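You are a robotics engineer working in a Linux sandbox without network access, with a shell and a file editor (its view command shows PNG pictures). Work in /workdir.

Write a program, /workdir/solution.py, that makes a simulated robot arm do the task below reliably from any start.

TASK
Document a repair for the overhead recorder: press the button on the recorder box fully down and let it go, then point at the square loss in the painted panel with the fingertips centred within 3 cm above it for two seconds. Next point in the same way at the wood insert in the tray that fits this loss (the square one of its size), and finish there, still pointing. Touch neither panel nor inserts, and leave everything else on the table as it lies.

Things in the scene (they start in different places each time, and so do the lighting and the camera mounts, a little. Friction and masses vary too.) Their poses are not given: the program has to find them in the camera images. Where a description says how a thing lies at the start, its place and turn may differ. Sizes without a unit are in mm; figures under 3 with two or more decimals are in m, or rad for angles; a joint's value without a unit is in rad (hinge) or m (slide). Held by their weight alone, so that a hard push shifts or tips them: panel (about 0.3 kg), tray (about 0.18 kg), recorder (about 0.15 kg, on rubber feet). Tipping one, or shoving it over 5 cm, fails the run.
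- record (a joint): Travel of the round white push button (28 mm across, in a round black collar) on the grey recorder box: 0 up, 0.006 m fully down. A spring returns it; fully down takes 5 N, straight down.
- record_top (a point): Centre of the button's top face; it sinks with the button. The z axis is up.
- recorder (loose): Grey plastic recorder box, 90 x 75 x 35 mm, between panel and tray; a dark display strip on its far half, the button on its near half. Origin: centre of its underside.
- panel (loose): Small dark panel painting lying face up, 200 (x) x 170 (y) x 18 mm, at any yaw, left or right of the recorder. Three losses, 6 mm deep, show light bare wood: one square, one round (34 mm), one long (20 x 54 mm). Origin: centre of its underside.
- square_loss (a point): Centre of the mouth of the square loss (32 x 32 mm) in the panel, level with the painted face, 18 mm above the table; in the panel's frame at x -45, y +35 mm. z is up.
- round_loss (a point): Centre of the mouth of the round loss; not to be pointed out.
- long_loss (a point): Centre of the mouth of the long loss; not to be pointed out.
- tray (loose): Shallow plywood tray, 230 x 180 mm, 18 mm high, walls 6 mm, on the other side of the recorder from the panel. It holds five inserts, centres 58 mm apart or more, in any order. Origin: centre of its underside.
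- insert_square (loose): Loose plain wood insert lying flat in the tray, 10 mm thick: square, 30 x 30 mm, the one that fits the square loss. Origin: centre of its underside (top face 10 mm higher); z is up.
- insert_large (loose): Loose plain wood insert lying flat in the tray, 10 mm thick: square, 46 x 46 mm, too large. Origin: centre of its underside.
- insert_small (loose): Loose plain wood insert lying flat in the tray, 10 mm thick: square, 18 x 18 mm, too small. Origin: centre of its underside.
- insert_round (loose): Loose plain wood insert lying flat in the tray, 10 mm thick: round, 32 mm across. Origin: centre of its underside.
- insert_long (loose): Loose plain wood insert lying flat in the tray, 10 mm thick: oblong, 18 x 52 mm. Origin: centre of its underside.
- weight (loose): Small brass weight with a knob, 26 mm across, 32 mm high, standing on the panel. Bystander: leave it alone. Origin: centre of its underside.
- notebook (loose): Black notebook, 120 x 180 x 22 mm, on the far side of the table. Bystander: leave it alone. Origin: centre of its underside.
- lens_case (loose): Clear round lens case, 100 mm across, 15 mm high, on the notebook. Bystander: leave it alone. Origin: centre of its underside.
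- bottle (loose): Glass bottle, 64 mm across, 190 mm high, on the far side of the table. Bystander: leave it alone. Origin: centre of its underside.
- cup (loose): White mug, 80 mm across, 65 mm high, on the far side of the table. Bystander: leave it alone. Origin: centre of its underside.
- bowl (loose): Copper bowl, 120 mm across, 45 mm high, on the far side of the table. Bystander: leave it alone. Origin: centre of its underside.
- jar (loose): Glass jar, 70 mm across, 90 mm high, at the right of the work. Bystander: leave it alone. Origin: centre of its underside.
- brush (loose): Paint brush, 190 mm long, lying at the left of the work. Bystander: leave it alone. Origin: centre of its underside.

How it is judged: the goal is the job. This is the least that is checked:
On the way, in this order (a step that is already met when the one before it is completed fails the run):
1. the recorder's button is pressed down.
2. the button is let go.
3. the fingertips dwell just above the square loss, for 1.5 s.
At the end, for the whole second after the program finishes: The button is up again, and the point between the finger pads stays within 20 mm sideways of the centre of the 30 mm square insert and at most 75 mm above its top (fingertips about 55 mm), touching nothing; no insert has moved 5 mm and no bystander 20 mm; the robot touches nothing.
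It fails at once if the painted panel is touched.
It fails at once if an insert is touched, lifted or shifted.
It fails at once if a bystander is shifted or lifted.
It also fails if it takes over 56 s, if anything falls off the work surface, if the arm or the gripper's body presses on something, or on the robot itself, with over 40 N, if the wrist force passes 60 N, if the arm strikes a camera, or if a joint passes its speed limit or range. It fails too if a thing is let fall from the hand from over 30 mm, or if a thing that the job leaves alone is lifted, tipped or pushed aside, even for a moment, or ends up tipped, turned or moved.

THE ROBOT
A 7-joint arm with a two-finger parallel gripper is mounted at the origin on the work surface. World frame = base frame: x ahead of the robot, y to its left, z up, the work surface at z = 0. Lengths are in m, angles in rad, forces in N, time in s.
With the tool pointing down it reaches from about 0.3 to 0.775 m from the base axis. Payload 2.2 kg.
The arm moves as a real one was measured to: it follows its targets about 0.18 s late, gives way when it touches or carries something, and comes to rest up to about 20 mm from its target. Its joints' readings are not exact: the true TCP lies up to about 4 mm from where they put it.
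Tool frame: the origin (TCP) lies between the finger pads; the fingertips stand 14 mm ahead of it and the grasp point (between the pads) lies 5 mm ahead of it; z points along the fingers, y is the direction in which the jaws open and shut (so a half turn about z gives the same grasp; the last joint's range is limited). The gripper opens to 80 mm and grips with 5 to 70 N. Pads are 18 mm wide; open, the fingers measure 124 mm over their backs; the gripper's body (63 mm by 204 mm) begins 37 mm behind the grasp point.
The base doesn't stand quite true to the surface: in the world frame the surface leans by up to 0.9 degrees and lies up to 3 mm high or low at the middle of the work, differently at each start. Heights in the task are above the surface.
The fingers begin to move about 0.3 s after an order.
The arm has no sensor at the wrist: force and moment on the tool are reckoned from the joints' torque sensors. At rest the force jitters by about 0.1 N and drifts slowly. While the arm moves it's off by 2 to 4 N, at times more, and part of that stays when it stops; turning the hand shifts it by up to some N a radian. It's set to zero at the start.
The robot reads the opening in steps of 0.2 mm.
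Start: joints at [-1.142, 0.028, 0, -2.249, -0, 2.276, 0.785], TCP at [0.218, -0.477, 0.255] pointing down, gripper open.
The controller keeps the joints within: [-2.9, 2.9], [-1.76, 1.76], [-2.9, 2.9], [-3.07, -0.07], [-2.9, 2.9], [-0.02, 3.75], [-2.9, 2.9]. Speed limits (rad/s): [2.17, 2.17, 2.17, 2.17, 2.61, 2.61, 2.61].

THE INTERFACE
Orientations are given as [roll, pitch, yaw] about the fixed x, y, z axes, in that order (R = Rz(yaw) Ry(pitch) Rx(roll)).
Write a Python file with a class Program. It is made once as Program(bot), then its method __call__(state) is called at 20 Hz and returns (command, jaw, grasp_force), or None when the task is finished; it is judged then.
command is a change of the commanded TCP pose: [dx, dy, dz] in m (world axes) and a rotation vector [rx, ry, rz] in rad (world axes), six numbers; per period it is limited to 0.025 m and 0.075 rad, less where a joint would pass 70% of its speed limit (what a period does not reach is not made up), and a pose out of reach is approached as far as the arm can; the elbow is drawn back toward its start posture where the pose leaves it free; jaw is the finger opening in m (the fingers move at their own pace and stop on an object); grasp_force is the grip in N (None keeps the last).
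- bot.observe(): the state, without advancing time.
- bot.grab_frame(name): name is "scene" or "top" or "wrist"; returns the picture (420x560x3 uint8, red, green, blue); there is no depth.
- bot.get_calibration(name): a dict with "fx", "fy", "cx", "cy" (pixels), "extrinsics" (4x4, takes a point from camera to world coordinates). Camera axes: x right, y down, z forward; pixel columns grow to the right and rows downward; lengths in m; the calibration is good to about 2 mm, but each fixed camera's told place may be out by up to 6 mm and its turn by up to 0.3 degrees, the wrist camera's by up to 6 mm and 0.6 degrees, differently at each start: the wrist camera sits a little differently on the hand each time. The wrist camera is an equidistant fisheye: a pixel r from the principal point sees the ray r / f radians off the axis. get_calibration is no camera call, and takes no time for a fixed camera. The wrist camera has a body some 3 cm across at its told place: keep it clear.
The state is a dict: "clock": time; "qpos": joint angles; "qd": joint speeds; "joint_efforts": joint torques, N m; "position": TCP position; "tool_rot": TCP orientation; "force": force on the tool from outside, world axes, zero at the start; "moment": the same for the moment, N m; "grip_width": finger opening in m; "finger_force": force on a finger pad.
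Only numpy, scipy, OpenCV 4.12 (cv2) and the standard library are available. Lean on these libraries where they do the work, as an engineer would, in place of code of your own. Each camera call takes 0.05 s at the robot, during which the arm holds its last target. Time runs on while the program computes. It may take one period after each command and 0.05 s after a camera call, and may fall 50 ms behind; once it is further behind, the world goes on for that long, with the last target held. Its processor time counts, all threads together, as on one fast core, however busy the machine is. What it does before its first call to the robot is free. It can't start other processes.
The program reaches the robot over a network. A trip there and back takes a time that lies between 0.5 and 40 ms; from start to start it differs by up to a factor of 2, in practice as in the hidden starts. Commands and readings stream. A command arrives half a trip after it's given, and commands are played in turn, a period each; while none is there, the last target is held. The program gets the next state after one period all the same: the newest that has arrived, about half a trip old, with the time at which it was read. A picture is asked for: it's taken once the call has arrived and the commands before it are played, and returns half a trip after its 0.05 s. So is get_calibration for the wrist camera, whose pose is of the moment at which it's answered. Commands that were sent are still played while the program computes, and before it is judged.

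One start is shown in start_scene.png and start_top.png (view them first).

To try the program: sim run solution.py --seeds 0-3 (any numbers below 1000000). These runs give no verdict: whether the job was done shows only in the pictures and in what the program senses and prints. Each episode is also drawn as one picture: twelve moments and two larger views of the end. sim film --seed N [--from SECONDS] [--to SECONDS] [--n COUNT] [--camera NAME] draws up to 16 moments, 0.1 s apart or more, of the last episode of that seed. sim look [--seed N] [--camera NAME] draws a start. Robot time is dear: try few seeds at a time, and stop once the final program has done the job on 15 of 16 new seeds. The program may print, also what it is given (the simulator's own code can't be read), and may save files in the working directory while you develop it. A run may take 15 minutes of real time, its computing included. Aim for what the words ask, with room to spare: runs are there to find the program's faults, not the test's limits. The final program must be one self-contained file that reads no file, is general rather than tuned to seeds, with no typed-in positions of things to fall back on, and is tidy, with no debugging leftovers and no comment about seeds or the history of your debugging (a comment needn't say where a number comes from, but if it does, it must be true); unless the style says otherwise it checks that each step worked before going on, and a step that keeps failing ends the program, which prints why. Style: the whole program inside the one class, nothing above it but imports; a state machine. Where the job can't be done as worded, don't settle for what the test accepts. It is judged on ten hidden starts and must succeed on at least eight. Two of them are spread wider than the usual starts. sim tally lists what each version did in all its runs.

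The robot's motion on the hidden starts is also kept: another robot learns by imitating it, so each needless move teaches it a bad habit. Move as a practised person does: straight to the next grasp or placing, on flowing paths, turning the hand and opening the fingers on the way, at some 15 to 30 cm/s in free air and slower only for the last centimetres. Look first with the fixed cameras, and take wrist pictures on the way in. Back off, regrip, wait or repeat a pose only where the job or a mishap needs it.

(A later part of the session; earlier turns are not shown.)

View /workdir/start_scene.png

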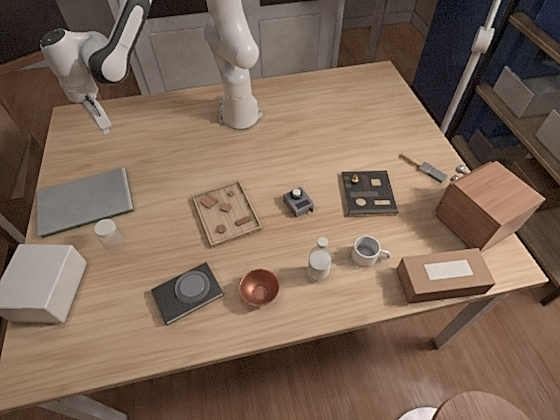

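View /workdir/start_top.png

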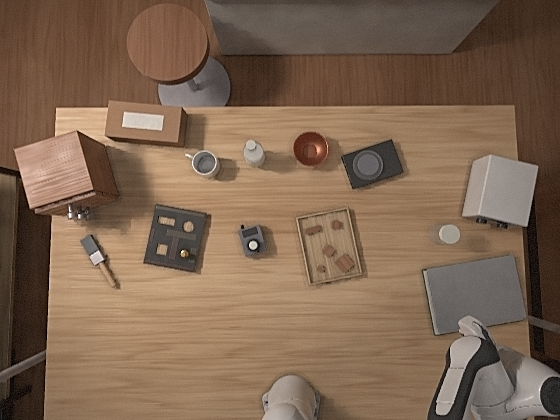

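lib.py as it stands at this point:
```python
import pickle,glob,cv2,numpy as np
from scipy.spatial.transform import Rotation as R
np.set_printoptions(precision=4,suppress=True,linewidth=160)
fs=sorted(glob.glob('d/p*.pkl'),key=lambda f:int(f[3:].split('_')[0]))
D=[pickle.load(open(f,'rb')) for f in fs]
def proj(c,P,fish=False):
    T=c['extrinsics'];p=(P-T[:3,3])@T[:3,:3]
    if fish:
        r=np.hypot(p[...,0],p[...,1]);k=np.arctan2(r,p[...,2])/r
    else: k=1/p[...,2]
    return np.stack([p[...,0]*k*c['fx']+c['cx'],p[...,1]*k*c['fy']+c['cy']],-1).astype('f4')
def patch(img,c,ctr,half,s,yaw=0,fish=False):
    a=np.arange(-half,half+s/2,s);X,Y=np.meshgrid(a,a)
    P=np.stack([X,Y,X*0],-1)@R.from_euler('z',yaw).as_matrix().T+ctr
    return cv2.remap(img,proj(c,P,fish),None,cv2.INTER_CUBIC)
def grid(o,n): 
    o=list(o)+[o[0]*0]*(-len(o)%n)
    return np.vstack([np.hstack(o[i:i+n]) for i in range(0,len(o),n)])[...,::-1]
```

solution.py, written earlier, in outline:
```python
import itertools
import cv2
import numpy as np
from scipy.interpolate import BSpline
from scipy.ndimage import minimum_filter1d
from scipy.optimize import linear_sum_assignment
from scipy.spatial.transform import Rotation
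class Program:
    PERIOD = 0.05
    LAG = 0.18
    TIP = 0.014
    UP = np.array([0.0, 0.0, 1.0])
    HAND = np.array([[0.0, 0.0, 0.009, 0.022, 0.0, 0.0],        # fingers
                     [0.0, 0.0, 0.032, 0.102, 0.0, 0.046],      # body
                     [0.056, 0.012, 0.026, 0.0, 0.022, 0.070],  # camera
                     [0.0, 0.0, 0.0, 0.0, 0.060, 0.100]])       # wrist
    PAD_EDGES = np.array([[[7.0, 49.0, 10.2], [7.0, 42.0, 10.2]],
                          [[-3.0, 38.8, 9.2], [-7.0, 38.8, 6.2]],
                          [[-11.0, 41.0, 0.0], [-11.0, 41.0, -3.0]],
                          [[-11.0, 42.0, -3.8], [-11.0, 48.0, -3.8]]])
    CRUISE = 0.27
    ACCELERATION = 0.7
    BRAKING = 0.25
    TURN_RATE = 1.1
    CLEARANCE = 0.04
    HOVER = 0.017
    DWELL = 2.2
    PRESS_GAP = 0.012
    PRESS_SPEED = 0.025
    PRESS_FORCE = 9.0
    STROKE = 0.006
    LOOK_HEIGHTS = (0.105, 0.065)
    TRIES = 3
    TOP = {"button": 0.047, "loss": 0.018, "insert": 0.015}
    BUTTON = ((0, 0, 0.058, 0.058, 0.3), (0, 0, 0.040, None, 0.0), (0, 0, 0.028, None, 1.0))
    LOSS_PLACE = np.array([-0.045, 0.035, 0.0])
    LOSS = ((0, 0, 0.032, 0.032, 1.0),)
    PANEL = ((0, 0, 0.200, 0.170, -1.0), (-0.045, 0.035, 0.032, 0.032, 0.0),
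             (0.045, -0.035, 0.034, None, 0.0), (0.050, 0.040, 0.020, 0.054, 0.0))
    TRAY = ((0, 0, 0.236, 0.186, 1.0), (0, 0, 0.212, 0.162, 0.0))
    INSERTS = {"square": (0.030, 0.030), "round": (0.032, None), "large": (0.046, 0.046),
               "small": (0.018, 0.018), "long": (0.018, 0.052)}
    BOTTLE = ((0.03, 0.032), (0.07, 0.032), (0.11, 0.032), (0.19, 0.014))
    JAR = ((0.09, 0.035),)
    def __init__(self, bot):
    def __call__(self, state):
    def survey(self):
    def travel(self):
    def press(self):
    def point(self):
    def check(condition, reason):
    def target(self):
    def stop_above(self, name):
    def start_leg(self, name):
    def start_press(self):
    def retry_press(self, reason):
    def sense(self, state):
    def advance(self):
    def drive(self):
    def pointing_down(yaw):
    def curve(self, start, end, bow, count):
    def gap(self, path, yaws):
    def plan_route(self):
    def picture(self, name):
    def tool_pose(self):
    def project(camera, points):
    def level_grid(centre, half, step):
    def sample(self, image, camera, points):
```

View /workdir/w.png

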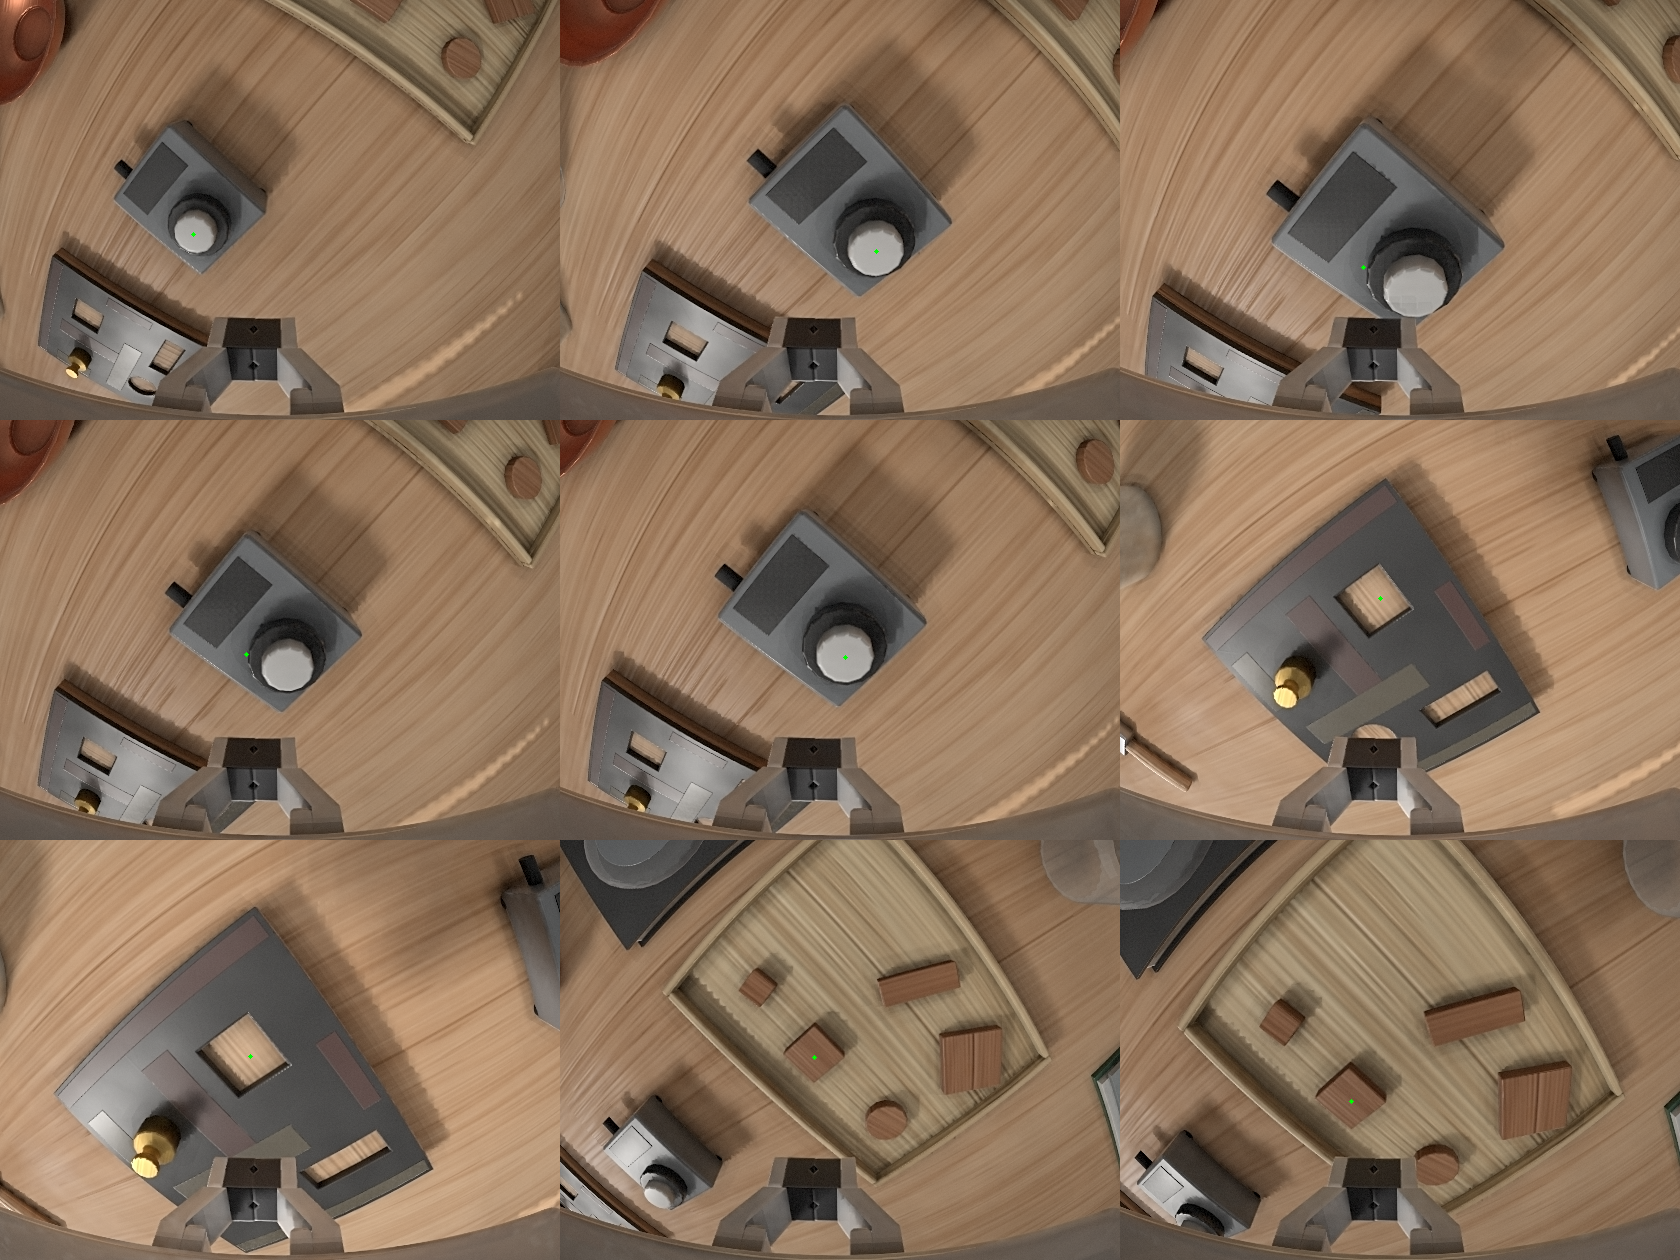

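```bash
cd /workdir; cat > idn.py <<'E'
import pickle,sys,numpy as np
from scipy.spatial.transform import Rotation as R
from scipy.optimize import least_squares
np.set_printoptions(precision=4,suppress=True,linewidth=200)
DH=[(0,.333,0),(0,0,-1),(0,.316,1),(.0825,0,1),(-.0825,.384,-1),(0,0,1),(.088,0,1)]
def fk(q):
    T=np.eye(4);Z=[];O=[]
    for (a,d,al),t in zip(DH,q):
        al*=np.pi/2;ca,sa,c,s=np.cos(al),np.sin(al),np.cos(t),np.sin(t)
        T=T@np.array([[c,-s,0,a],[s*ca,c*ca,-sa,-d*sa],[s*sa,c*sa,ca,d*ca],[0,0,0,1]]);Z.append(T[:3,2]);O.append(T[:3,3])
    p=T[:3,3]+T[:3,2]*(.107+.1034);Rm=T[:3,:3]@R.from_euler('z',-np.pi/4).as_matrix()
    return p,Rm,np.r_[np.cross(Z,p-np.array(O)).T,np.array(Z).T]
def load(k):
    L=pickle.load(open('L/%s.pkl'%k,'rb'));rows=L['rows']
    q0=rows[0]['st']['qpos'];q=q0.copy();QC=[]
    pc=rows[0]['st']['position'].copy();last=rows[0]['tip']
    for r in rows:
        pc=pc+r['cmd']-last;last=r['cmd']
        Rc=r['rc'] if 'rc' in r else R.from_rotvec(r['trim'][3:])*R.from_euler('xyz',[np.pi,0,r['yaw']])
        for i in range(3):
            p,Rm,J=fk(q);e=np.r_[pc-p,(Rc*R.from_matrix(Rm).inv()).as_rotvec()];Ji=np.linalg.pinv(J)
            q=q+Ji@e+(np.eye(7)-Ji@J)@(r['st']['qpos']-q)*.3
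        QC.append(q)
    return L,np.array([r['t'] for r in rows]),np.array([r['st']['qpos'] for r in rows]),np.array(QC)
if __name__=='__main__':
    L,t,Q,QC=load(sys.argv[1]);rows=L['rows']
    for r in rows[::60]:
        p,Rm,J=fk(r['st']['qpos']);print(p-r['st']['position'],Rm.T@(r['st']['position']-p),r['st']['qpos'])
    print(np.diff(t)[:80])
    import matplotlib;matplotlib.use('Agg');import matplotlib.pyplot as P
    f,a=P.subplots(7,1,figsize=(16,16));V=np.array([r['st']['qd'] for r in rows])
    for j in range(7):
        a[j].plot(t,QC[:,j]-Q[:,j]);a[j].plot(t,V[:,j]*.18);a[j].plot(t,QC[:,j]-Q[:,j]-.18*V[:,j]);a[j].grid()
    P.tight_layout();P.savefig('o.png')
E
python3 idn.py 12
cat > tm.py <<'E'
from lib import *
import sys
from solution import Program
from scipy.spatial.transform import Slerp
L=pickle.load(open('L/12.pkl','rb'));rows=L['rows'][1:]
t=np.array([r['t'] for r in rows]);Pp=np.array([r['st']['position'] for r in rows]);S=Slerp(t,R.from_euler('xyz',[r['st']['tool_rot'] for r in rows]))
p=Program(None)
print([(round(x['t0'],3),round(x['t1'],3)) for x in L['pics']])
for z in (.05,.055,.06):
  for dt in (-.05,-.025,0,.025,.05,.075):
    o=[]
    for x in L['pics'][:5]:
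        tt=x['t0']+dt;T=np.eye(4);T[:3,:3]=S(tt).as_matrix();T[:3,3]=[np.interp(tt,t,a) for a in Pp.T]
        cam=dict(x['cam'],extrinsics=T@L['mount']);g=p.level_grid([*L['places']['button'][:2],z],.07,.0005)
        s,pl,_=p.match(p.sample(p.log_channels(x['img'])[2],cam,g),g,p.BUTTON,.022);o.append([*(pl-L['places']['button'])[:2]*1e3,s])
    o=np.array(o);print(z,dt,o.mean(0).round(2),o.std(0).round(2),o[:,:2].ravel().round(1))
E
python3 tm.py
```

View /workdir/o.png

```text
[-0.      0.     -0.0048] [-0.     -0.     -0.0048] [-1.1421  0.0277  0.0001 -2.2525 -0.      2.2766  0.7854]
[-0.0001  0.     -0.0048] [-0.     -0.     -0.0048] [-0.2861  0.5383  0.2062 -2.0747 -0.1945  2.5826  1.7425]
[ 0.     -0.     -0.0048] [-0.     -0.     -0.0048] [-0.2037  0.4611  0.0797 -2.2046 -0.0876  2.6712  1.6092]
[ 0.     -0.     -0.0048] [-0.     -0.     -0.0048] [ 0.1402  0.6341  0.0592 -1.9201 -0.0763  2.5566  1.6222]
[ 0.0001 -0.     -0.0048] [-0.     -0.     -0.0048] [ 0.1195  0.4691  0.0101 -1.9731 -0.0192  2.4568  1.514 ]
[ 0.0001  0.     -0.0048] [-0.     -0.     -0.0048] [-0.3744  0.6774 -0.0547 -1.8522  0.0729  2.5389  0.9255]
[0.4417 0.05   0.05   0.05   0.05   0.05   0.05   0.05   0.05   0.05   0.05   0.05   0.05   0.05   0.05   0.05   0.05   0.05   0.05   0.05   0.05   0.05   0.05   0.05   0.05   0.05   0.05   0.05
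 0.05   0.05   0.05   0.05   0.05   0.05   0.05   0.05   0.05   0.05   0.05   0.05   0.05   0.05   0.05   0.1333 0.05   0.05   0.05   0.05   0.05   0.05   0.05   0.1417 0.05   0.05   0.05   0.05
 0.05   0.05   0.05   0.05   0.05   0.05   0.05   0.05   0.05   0.05   0.05   0.05   0.05   0.05   0.05   0.05   0.05   0.05   0.05   0.05   0.05   0.05   0.05   0.05  ]
[(2.592, 2.675), (3.075, 3.167), (4.667, 4.75), (4.8, 4.883), (5.333, 5.417), (7.867, 7.958), (8.058, 8.142), (14.242, 14.325), (14.525, 14.608)]
0.05 -0.05 [-16.3  -12.     0.62] [8.74 8.5  0.12] [-19.5 -12.5 -15.5   0.5 -12.  -17.5  -4.  -24.  -30.5  -6.5]
0.05 -0.025 [-16.6  -11.6    0.63] [7.69 8.03 0.11] [-18.  -11.  -15.    0.5 -13.5 -17.   -6.5 -23.  -30.   -7.5]
0.05 0 [-16.2  -11.3    0.65] [7.14 7.97 0.09] [-16.   -9.5 -14.    0.5 -15.  -16.5  -7.  -23.  -29.   -8. ]
0.05 0.025 [-16.5  -10.7    0.67] [6.06 7.72 0.07] [-14.   -8.  -13.5   1.  -16.5 -15.5 -10.5 -22.  -28.   -9. ]
0.05 0.05 [-16.8 -10.    0.7] [5.75 7.19 0.04] [-12.   -6.5 -12.5   1.  -18.  -15.  -14.  -20.  -27.5  -9.5]
0.05 0.075 [-17.1   -9.3    0.72] [5.79 6.75 0.02] [-10.5  -5.  -11.5   1.  -19.  -14.5 -18.  -18.  -26.5 -10. ]
0.055 -0.05 [-14.5  -14.3    0.62] [9.04 8.04 0.13] [-19.5 -15.5 -13.5  -2.   -9.  -19.   -2.  -25.5 -28.5  -9.5]
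0.055 -0.025 [-14.7  -13.7    0.63] [7.76 7.48 0.13] [-17.5 -14.  -12.5  -2.  -10.5 -18.5  -5.  -24.  -28.  -10. ]
0.055 0 [-14.3  -13.2    0.64] [7.12 7.4  0.12] [-15.5 -12.5 -11.5  -1.5 -12.  -18.   -5.5 -23.5 -27.  -10.5]
0.055 0.025 [-14.4  -12.9    0.66] [6.15 7.28 0.1 ] [-14.  -11.  -11.   -1.5 -13.  -18.   -8.  -23.  -26.  -11. ]
0.055 0.05 [-14.7  -12.4    0.68] [5.59 7.02 0.08] [-12.   -9.5 -10.   -1.5 -14.5 -17.5 -11.5 -22.  -25.5 -11.5]
0.055 0.075 [-15.1 -11.7   0.7] [5.7  6.72 0.05] [-10.   -8.   -9.   -1.  -16.  -17.  -15.5 -20.  -25.  -12.5]
0.06 -0.05 [-12.6  -16.6    0.61] [9.24 8.03 0.15] [-19.  -19.  -11.   -4.   -6.  -21.5  -0.5 -27.  -26.5 -11.5]
0.06 -0.025 [-12.7  -15.9    0.62] [8.05 7.39 0.15] [-17.  -17.5 -10.   -4.   -7.5 -20.5  -3.  -25.5 -26.  -12. ]
0.06 0 [-13.   -15.4    0.63] [6.75 6.8  0.14] [-15.5 -16.   -9.5  -4.   -9.  -20.   -6.  -24.  -25.  -13. ]
0.06 0.025 [-12.7  -15.     0.64] [6.34 6.87 0.12] [-13.5 -14.5  -8.5  -3.5 -10.5 -19.5  -6.5 -24.  -24.5 -13.5]
0.06 0.05 [-12.7  -14.4    0.66] [5.6  6.6  0.11] [-11.5 -12.5  -7.5  -3.5 -11.5 -19.   -9.5 -23.  -23.5 -14. ]
0.06 0.075 [-13.1  -14.     0.68] [5.5  6.46 0.08] [-10.  -11.   -6.5  -3.5 -13.  -19.  -13.  -22.  -23.  -14.5]
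Traceback (most recent call last):
  File "/workdir/idn.py", line 30, in <module>
    import matplotlib;matplotlib.use('Agg');import matplotlib.pyplot as P
    ^^^^^^^^^^^^^^^^^
ModuleNotFoundError: No module named 'matplotlib'
```

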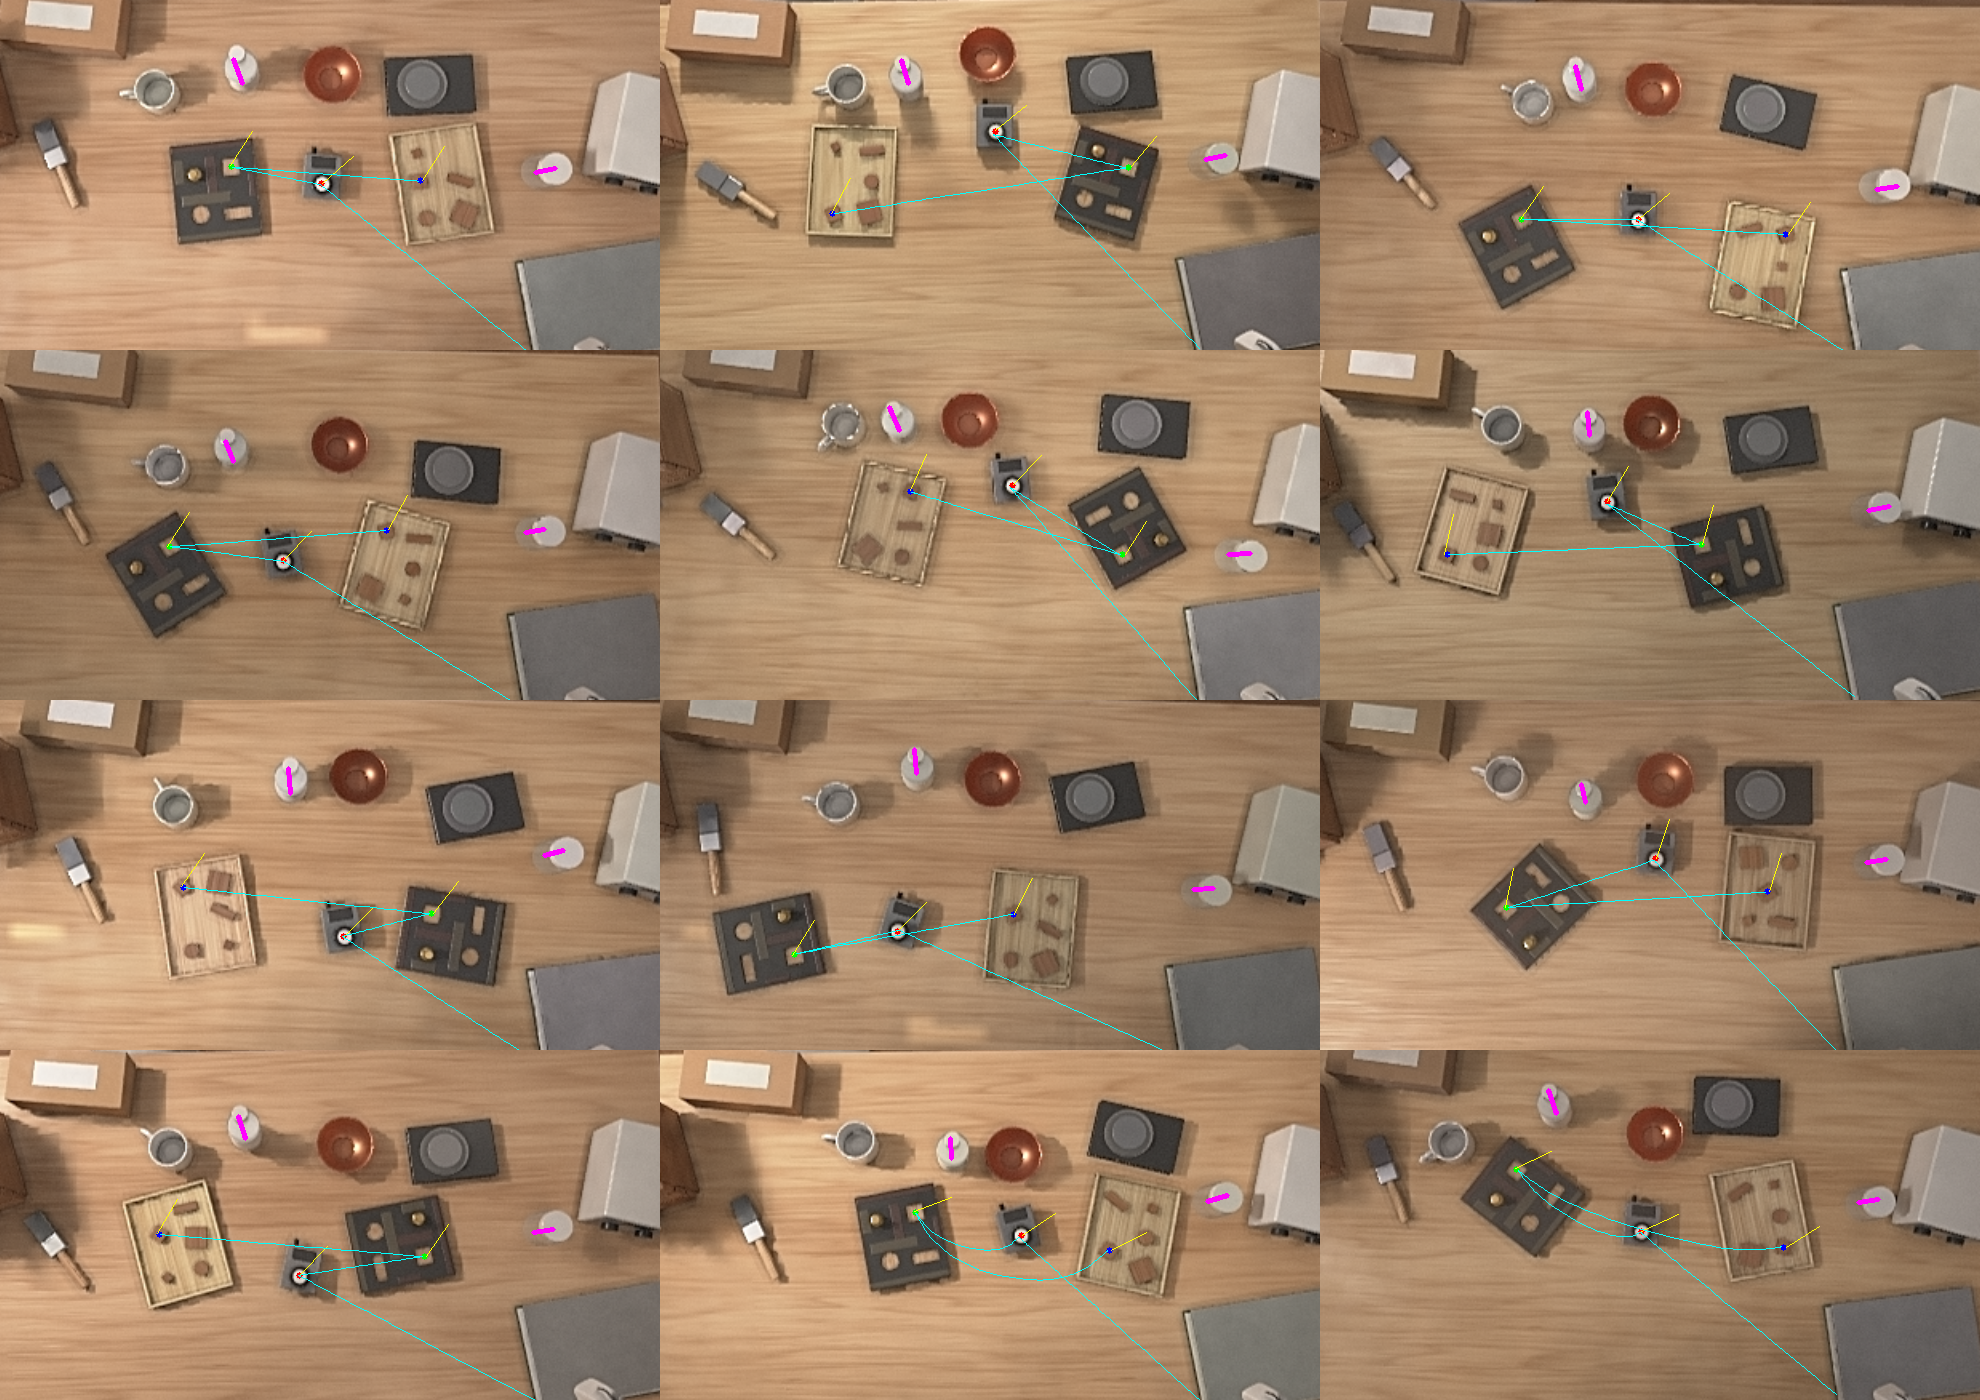

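```bash
cd /workdir; cat > tm.py <<'E'
from lib import *
import sys
from solution import Program
from scipy.spatial.transform import Slerp
L=pickle.load(open('L/12.pkl','rb'));rows=L['rows'][1:]
t=np.array([r['t'] for r in rows]);Pp=np.array([r['st']['position'] for r in rows]);S=Slerp(t,R.from_euler('xyz',[r['st']['tool_rot'] for r in rows]))
p=Program(None);o=[]
print(L['mount'])
for x in L['pics']:
    tt=x['t0']+.04;T=np.eye(4);T[:3,:3]=S(tt).as_matrix();T[:3,3]=[np.interp(tt,t,a) for a in Pp.T]
    print(T[:3,3],S(tt).as_euler('xyz'))
    cam=dict(x['cam'],extrinsics=T@L['mount']);g=p.level_grid([.58,-.05,.018],(.16,.3),.0008)
    im=p.sample(x['img'],cam,g);im[::50]=255;im[:,::50]=255;o.append(im)
im=p.sample(D[0]['top'][0],dict(D[0]['top'][1],fisheye=False),g);im[::50]=255;im[:,::50]=255;o.append(im)
cv2.imwrite('o.png',grid(o,5))
E
python3 tm.py
```

View /workdir/o.png

```text
[[ 0.0006 -0.9269 -0.3754  0.0842]
 [ 1.      0.0011 -0.0011  0.0095]
 [ 0.0014 -0.3754  0.9269 -0.0773]
 [ 0.      0.      0.      1.    ]]
[ 0.5214 -0.0992  0.1659] [-3.1317 -0.0059 -0.9133]
[ 0.5789 -0.0358  0.1261] [-3.1338  0.0076 -0.8797]
[ 0.5609 -0.0541  0.0826] [ 3.1313 -0.0021 -0.8898]
[ 0.5587 -0.056   0.1082] [ 3.1219  0.006  -0.8912]
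[ 0.548  -0.0503  0.1293] [ 3.1253  0.0117 -0.8851]
[0.5769 0.1338 0.1451] [-3.1349  0.0187 -0.5442]
[0.5818 0.133  0.1048] [-3.1378  0.0294 -0.551 ]
[ 0.5646 -0.2565  0.1437] [ 3.1401  0.0019 -0.6169]
[ 0.5676 -0.279   0.1036] [ 3.1315  0.0237 -0.618 ]
```

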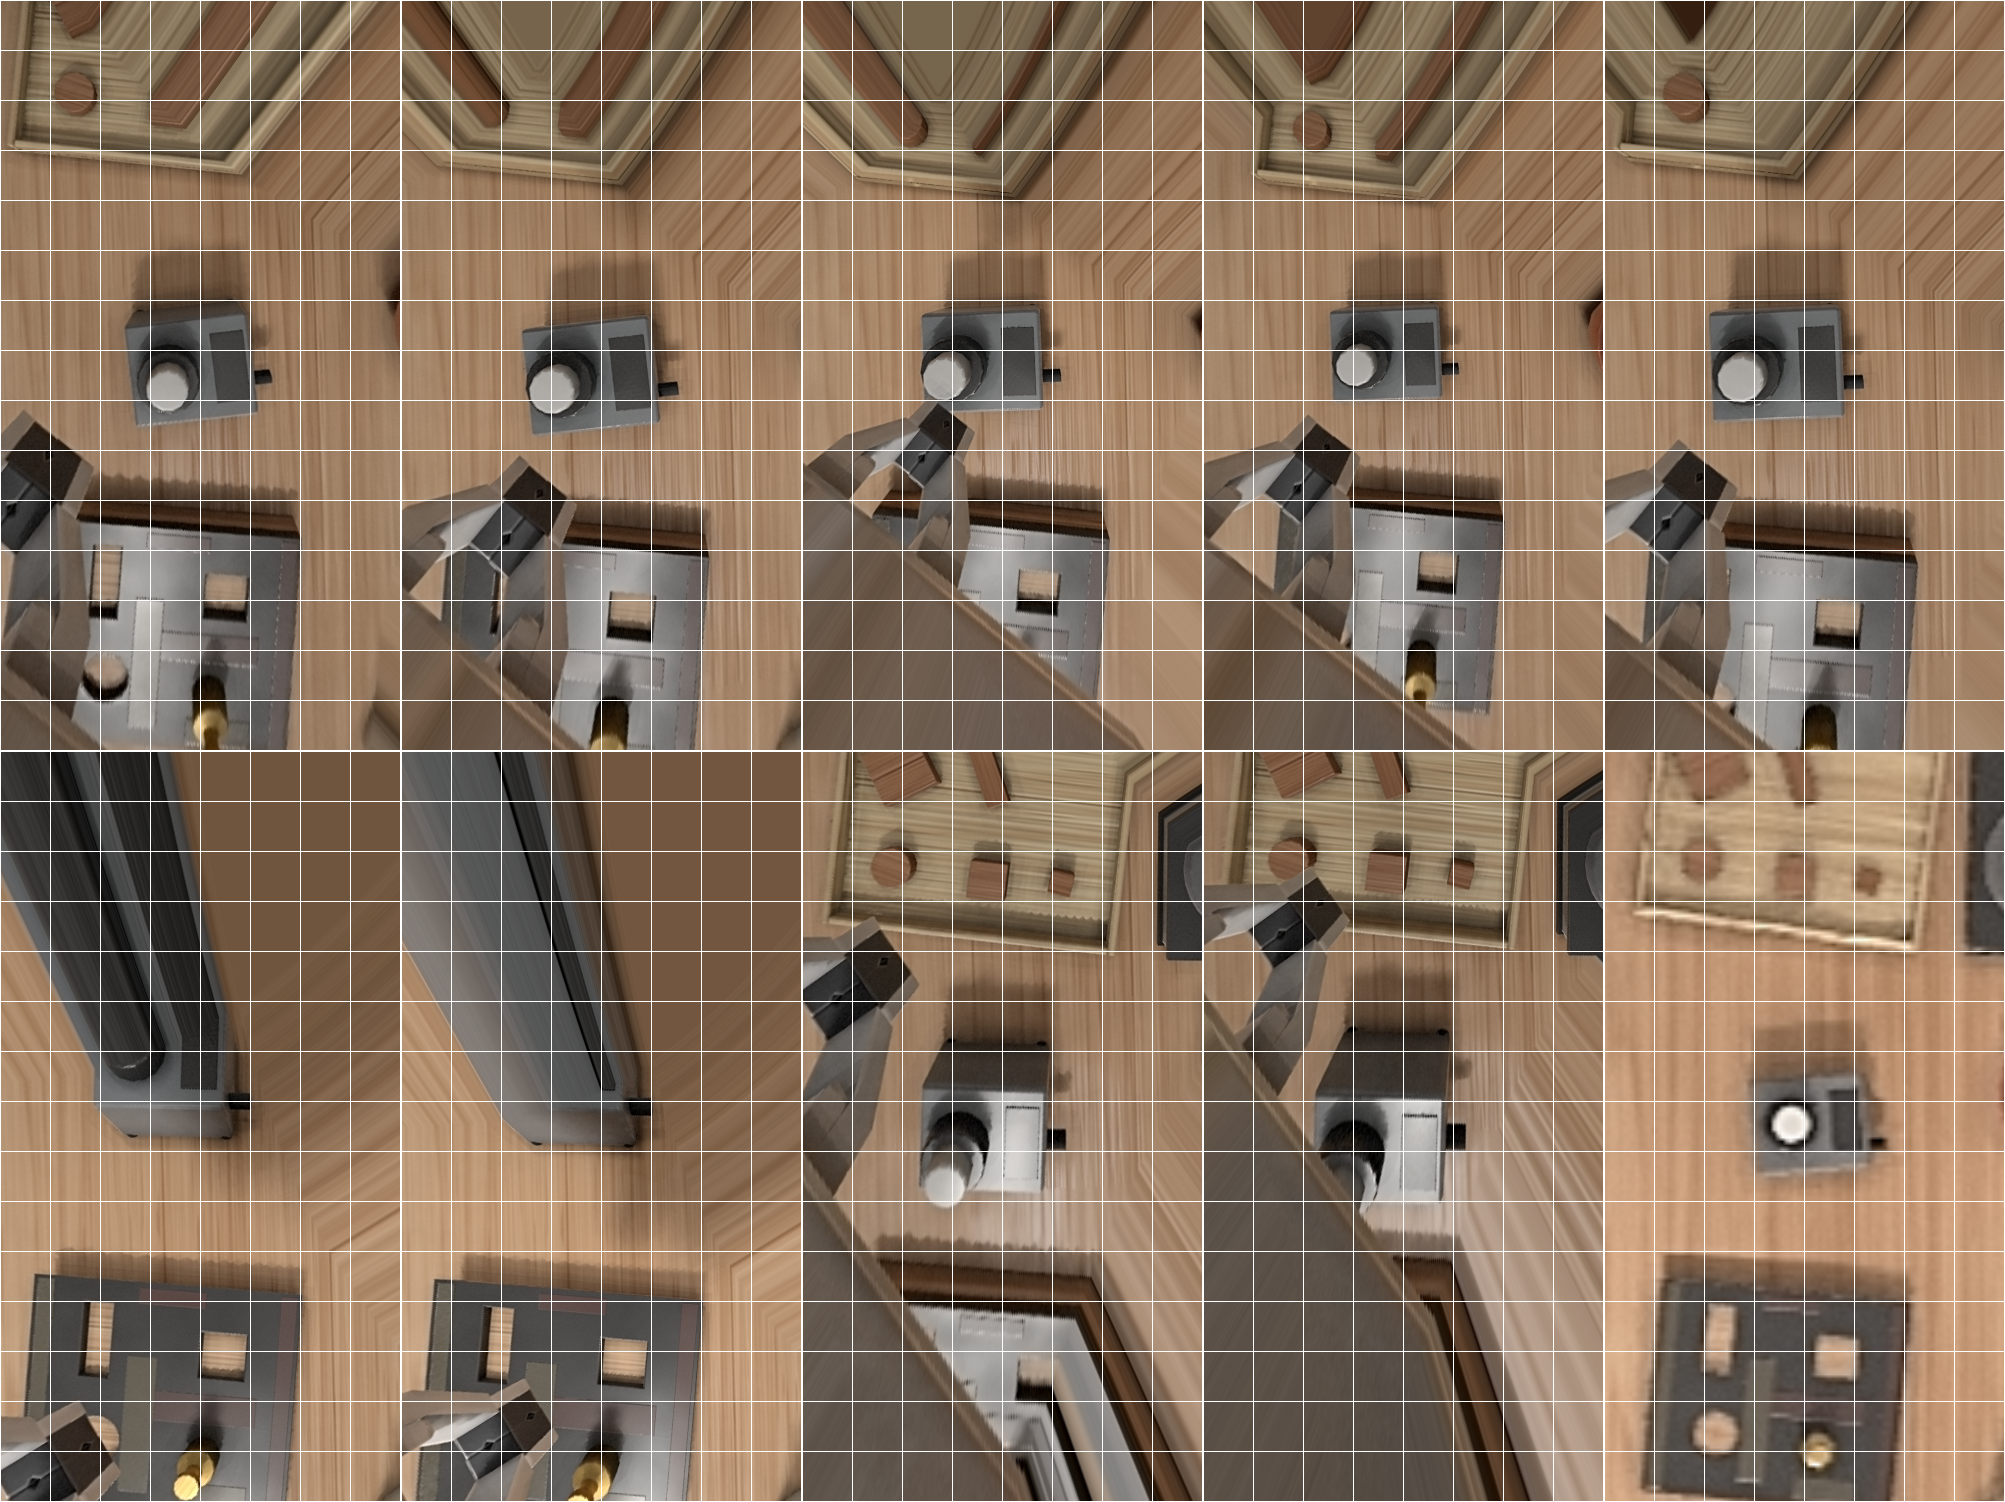

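```bash
cd /workdir; sed -i 's/(.107+.1034)/(.107+.0986)/; /^if __name__/,$d' idn.py; cat >> idn.py <<'E'
import cv2
def plot(t,panels,f='o.png',W=1900,H=220):
    ims=[]
    for name,cs in panels:
        im=np.full((H,W,3),255,'u1');lo=min(np.nanmin(c) for c in cs);hi=max(np.nanmax(c) for c in cs)
        X=(t-t[0])/(t[-1]-t[0])*(W-1);Y=lambda v:(hi-v)/(hi-lo+1e-12)*(H-11)+5
        for s in np.arange(np.ceil(t[0]),t[-1]):x=int((s-t[0])/(t[-1]-t[0])*(W-1));cv2.line(im,(x,0),(x,H),(220,220,220));cv2.putText(im,'%d'%s,(x,H-3),0,.4,(0,0,0))
        cv2.line(im,(0,int(Y(0))),(W,int(Y(0))),(150,150,150))
        for c,col in zip(cs,[(0,0,220),(0,150,0),(220,0,0),(0,0,0)]):cv2.polylines(im,[np.int32(np.c_[X,Y(c)])],False,col,1,cv2.LINE_AA)
        cv2.putText(im,'%s [%.3g,%.3g]'%(name,lo,hi),(5,15),0,.5,(0,0,0));im[-1]=0;ims.append(im)
    cv2.imwrite(f,np.vstack(ims))
if __name__=='__main__':
    L,t,Q,QC=load(sys.argv[1]);rows=L['rows'];V=np.array([r['st']['qd'] for r in rows])
    QC=np.r_[QC[:1],QC[:-1]]
    plot(t,[('j%d'%(j+1),[QC[:,j]-Q[:,j],V[:,j]*.18,QC[:,j]-Q[:,j]-.18*V[:,j]]) for j in range(7)])
E
python3 idn.py 12
```

View /workdir/o.png

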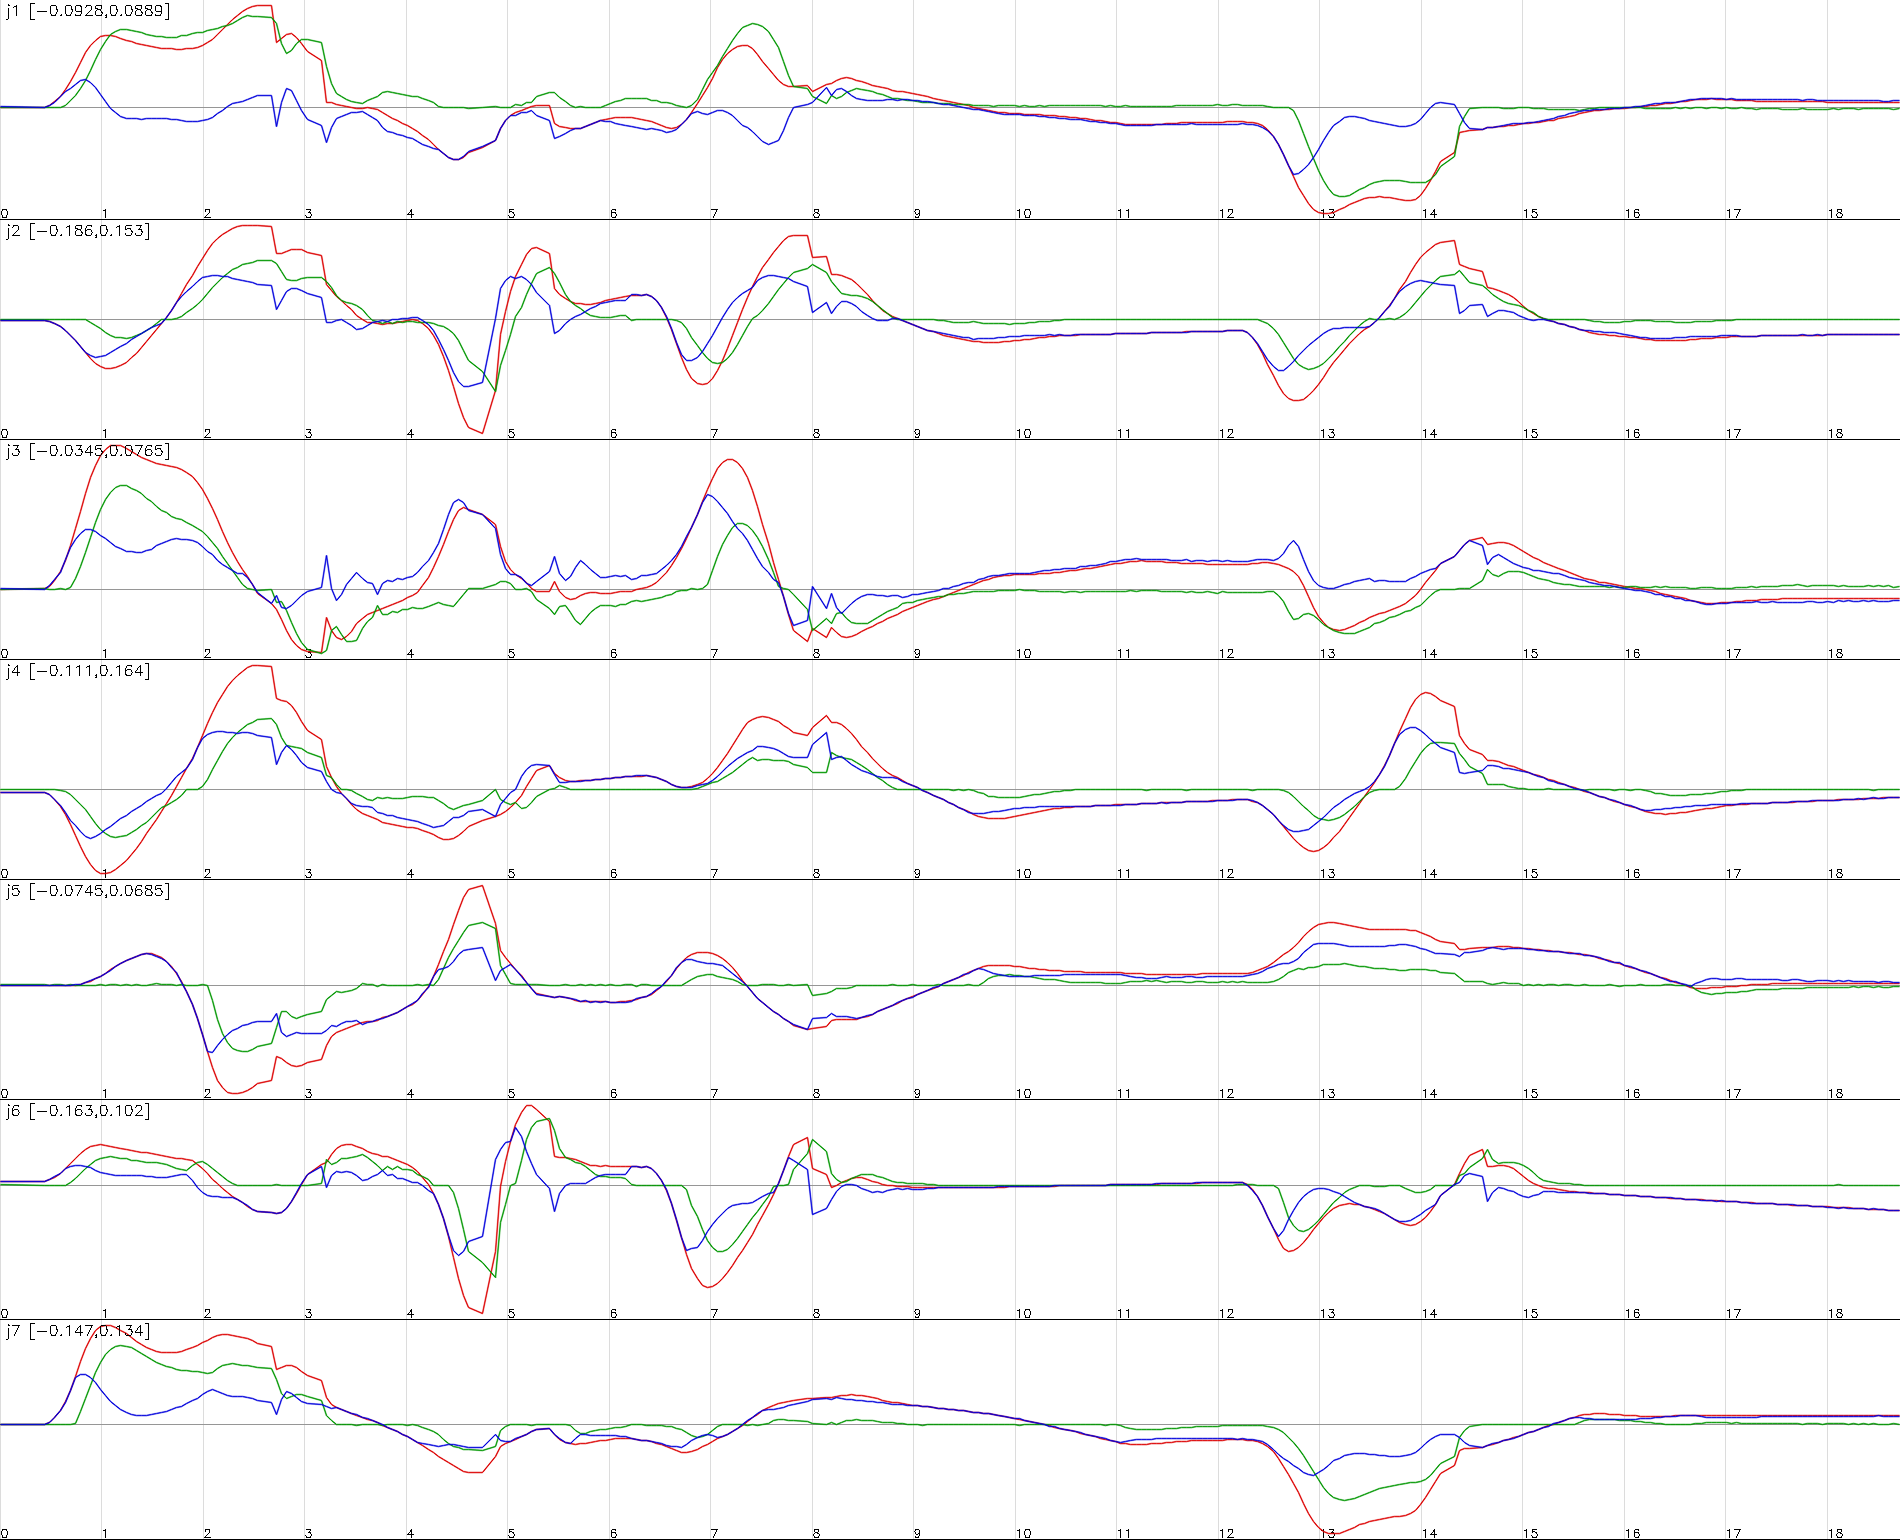

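```bash
cd /workdir; cat > sur.py <<'E'
from idn import *
MS=[4.97,.647,3.23,3.59,1.23,1.67,.735+.73+.15]
COM=[[0,.002,-.05],[0,-.029,.003],[.028,.039,-.067],[-.053,.104,.027],[-.012,.041,-.038],[.06,-.014,-.01],[.005,0,.11]]
IN=[.01,.02,.03,.025,.025,.004,.01]
def mass(q):
    T=np.eye(4);Z=[];O=[];M=np.zeros((7,7))
    for i,((a,d,al),t) in enumerate(zip(DH,q)):
        al*=np.pi/2;ca,sa,c,s=np.cos(al),np.sin(al),np.cos(t),np.sin(t)
        T=T@np.array([[c,-s,0,a],[s*ca,c*ca,-sa,-d*sa],[s*sa,c*sa,ca,d*ca],[0,0,0,1]]);Z.append(T[:3,2]);O.append(T[:3,3])
        Jv=np.cross(Z,T[:3,:3]@COM[i]+T[:3,3]-np.array(O));Jw=np.array(Z)
        M[:i+1,:i+1]+=MS[i]*Jv@Jv.T+IN[i]*Jw@Jw.T
    return M
def flange(J):
    return J
X0=np.log(np.r_[40,30,50,25,35,25,10, 4,6,5,5,3,2,1, 500,15,37,2, .8,.8,.6,.8,.4,.3,.3, .1,1,.06,.1])
def mats(X,J,M):
    p=np.exp(X);Jv=J[:3];Jw=J[3:]
    Jf=Jv+0
    A=Jf.T@Jf;B=Jw.T@Jw;I=np.eye(7)
    K=p[:,:7,None]*I+p[:,14,None,None]*A+p[:,15,None,None]*B
    Dm=p[:,7:14,None]*I+p[:,16,None,None]*A+p[:,17,None,None]*B
    return K,Dm,M*p[:,26,None,None]+p[:,25,None,None]*I,p[:,18:25]
def stepq(q,v,qc,K,Dm,M,F,h,ext=0):
    tau=np.einsum('bij,bj->bi',K,qc-q)+ext
    A=M+h*Dm+h*(F/np.maximum(np.abs(v),.004))[:,:,None]*np.eye(7)
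    v=np.linalg.solve(A,(np.einsum('bij,bj->bi',M,v)+h*tau)[...,None])[...,0]
    return q+h*v,v
def prep(k):
    L,t,Q,QC=load(k);J=[fk(q)[2] for q in Q];M=[mass(q) for q in Q]
    con=np.array([r['name']=='button' and (r['tip']-r['target'])[2]<.013 or r['name']=='loss' and np.linalg.norm(r['tip']-L['places']['button'])<.035 for r in L['rows']])
    V=np.array([r['st']['qd'] for r in L['rows']])
    ts=np.r_[t[1:]-.05,t[-1]];tt=np.c_[ts,ts+.0499].ravel();qq=np.stack([np.r_[QC[:1],QC[:-1]],QC],1).reshape(-1,7)
    return t,Q,V,tt,qq,J,M,con
def simu(X,d):
    t,Q,V,tt,qq,J,M,con=d;B=len(X);q=np.tile(Q[0],(B,1));v=q*0;out=[];dl=np.exp(X[:,27])
    for i in range(len(t)-1):
        m=mats(X,J[i],M[i]);n=max(1,int(round((t[i+1]-t[i])/.01)));h=(t[i+1]-t[i])/n
        for s in range(n):
            qc=np.stack([np.interp(t[i]+(s+.5)*h-dl,tt,qq[:,j]) for j in range(7)],1)
            q,v=stepq(q,v,qc,*m,h)
        if con[i+1]:q=q*0+Q[i+1];v=v*0+V[i+1]
        out.append((q-Q[i+1])@J[i].T*[1,1,1,.2,.2,.1])
    return np.stack(out,1)
if __name__=='__main__':
    ds=[prep(k) for k in sys.argv[1:]]
    def res(X):return np.concatenate([simu(X,d).reshape(len(X),-1)*1e3 for d in ds]+[(X-X0)*3],1)
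    def jac(x):r=res(np.r_[x[None],x+.02*np.eye(len(x))]);return (r[1:]-r[0]).T/.02
    s=least_squares(lambda x:res(x[None])[0],X0,jac,max_nfev=25);print(np.exp(s.x));np.save('X.npy',s.x)
    for d in ds:e=simu(s.x[None],d)[0]*1e3;print(e.std(0),np.abs(e).max(0))
E
time OMP_NUM_THREADS=1 python3 sur.py 12
```

```text
[ 43.2716  22.5669  53.4176  10.0327  52.8443  19.7578  14.249    8.7209   3.99    10.292    3.8313   7.5957   3.5165   2.5049 113.8958   3.1303  13.9537   0.9683   0.7414   0.9662   0.6472   0.3192
   1.2803   0.2333   0.4457   0.2523   0.5521   0.0283   0.1   ]
[1.3476 1.3709 3.0976 0.6695 0.6454 0.4481] [15.6548 16.1582 22.2362  2.3444  2.5771  1.4387]

real	0m4.940s
user	0m4.878s
sys	0m0.044s
```

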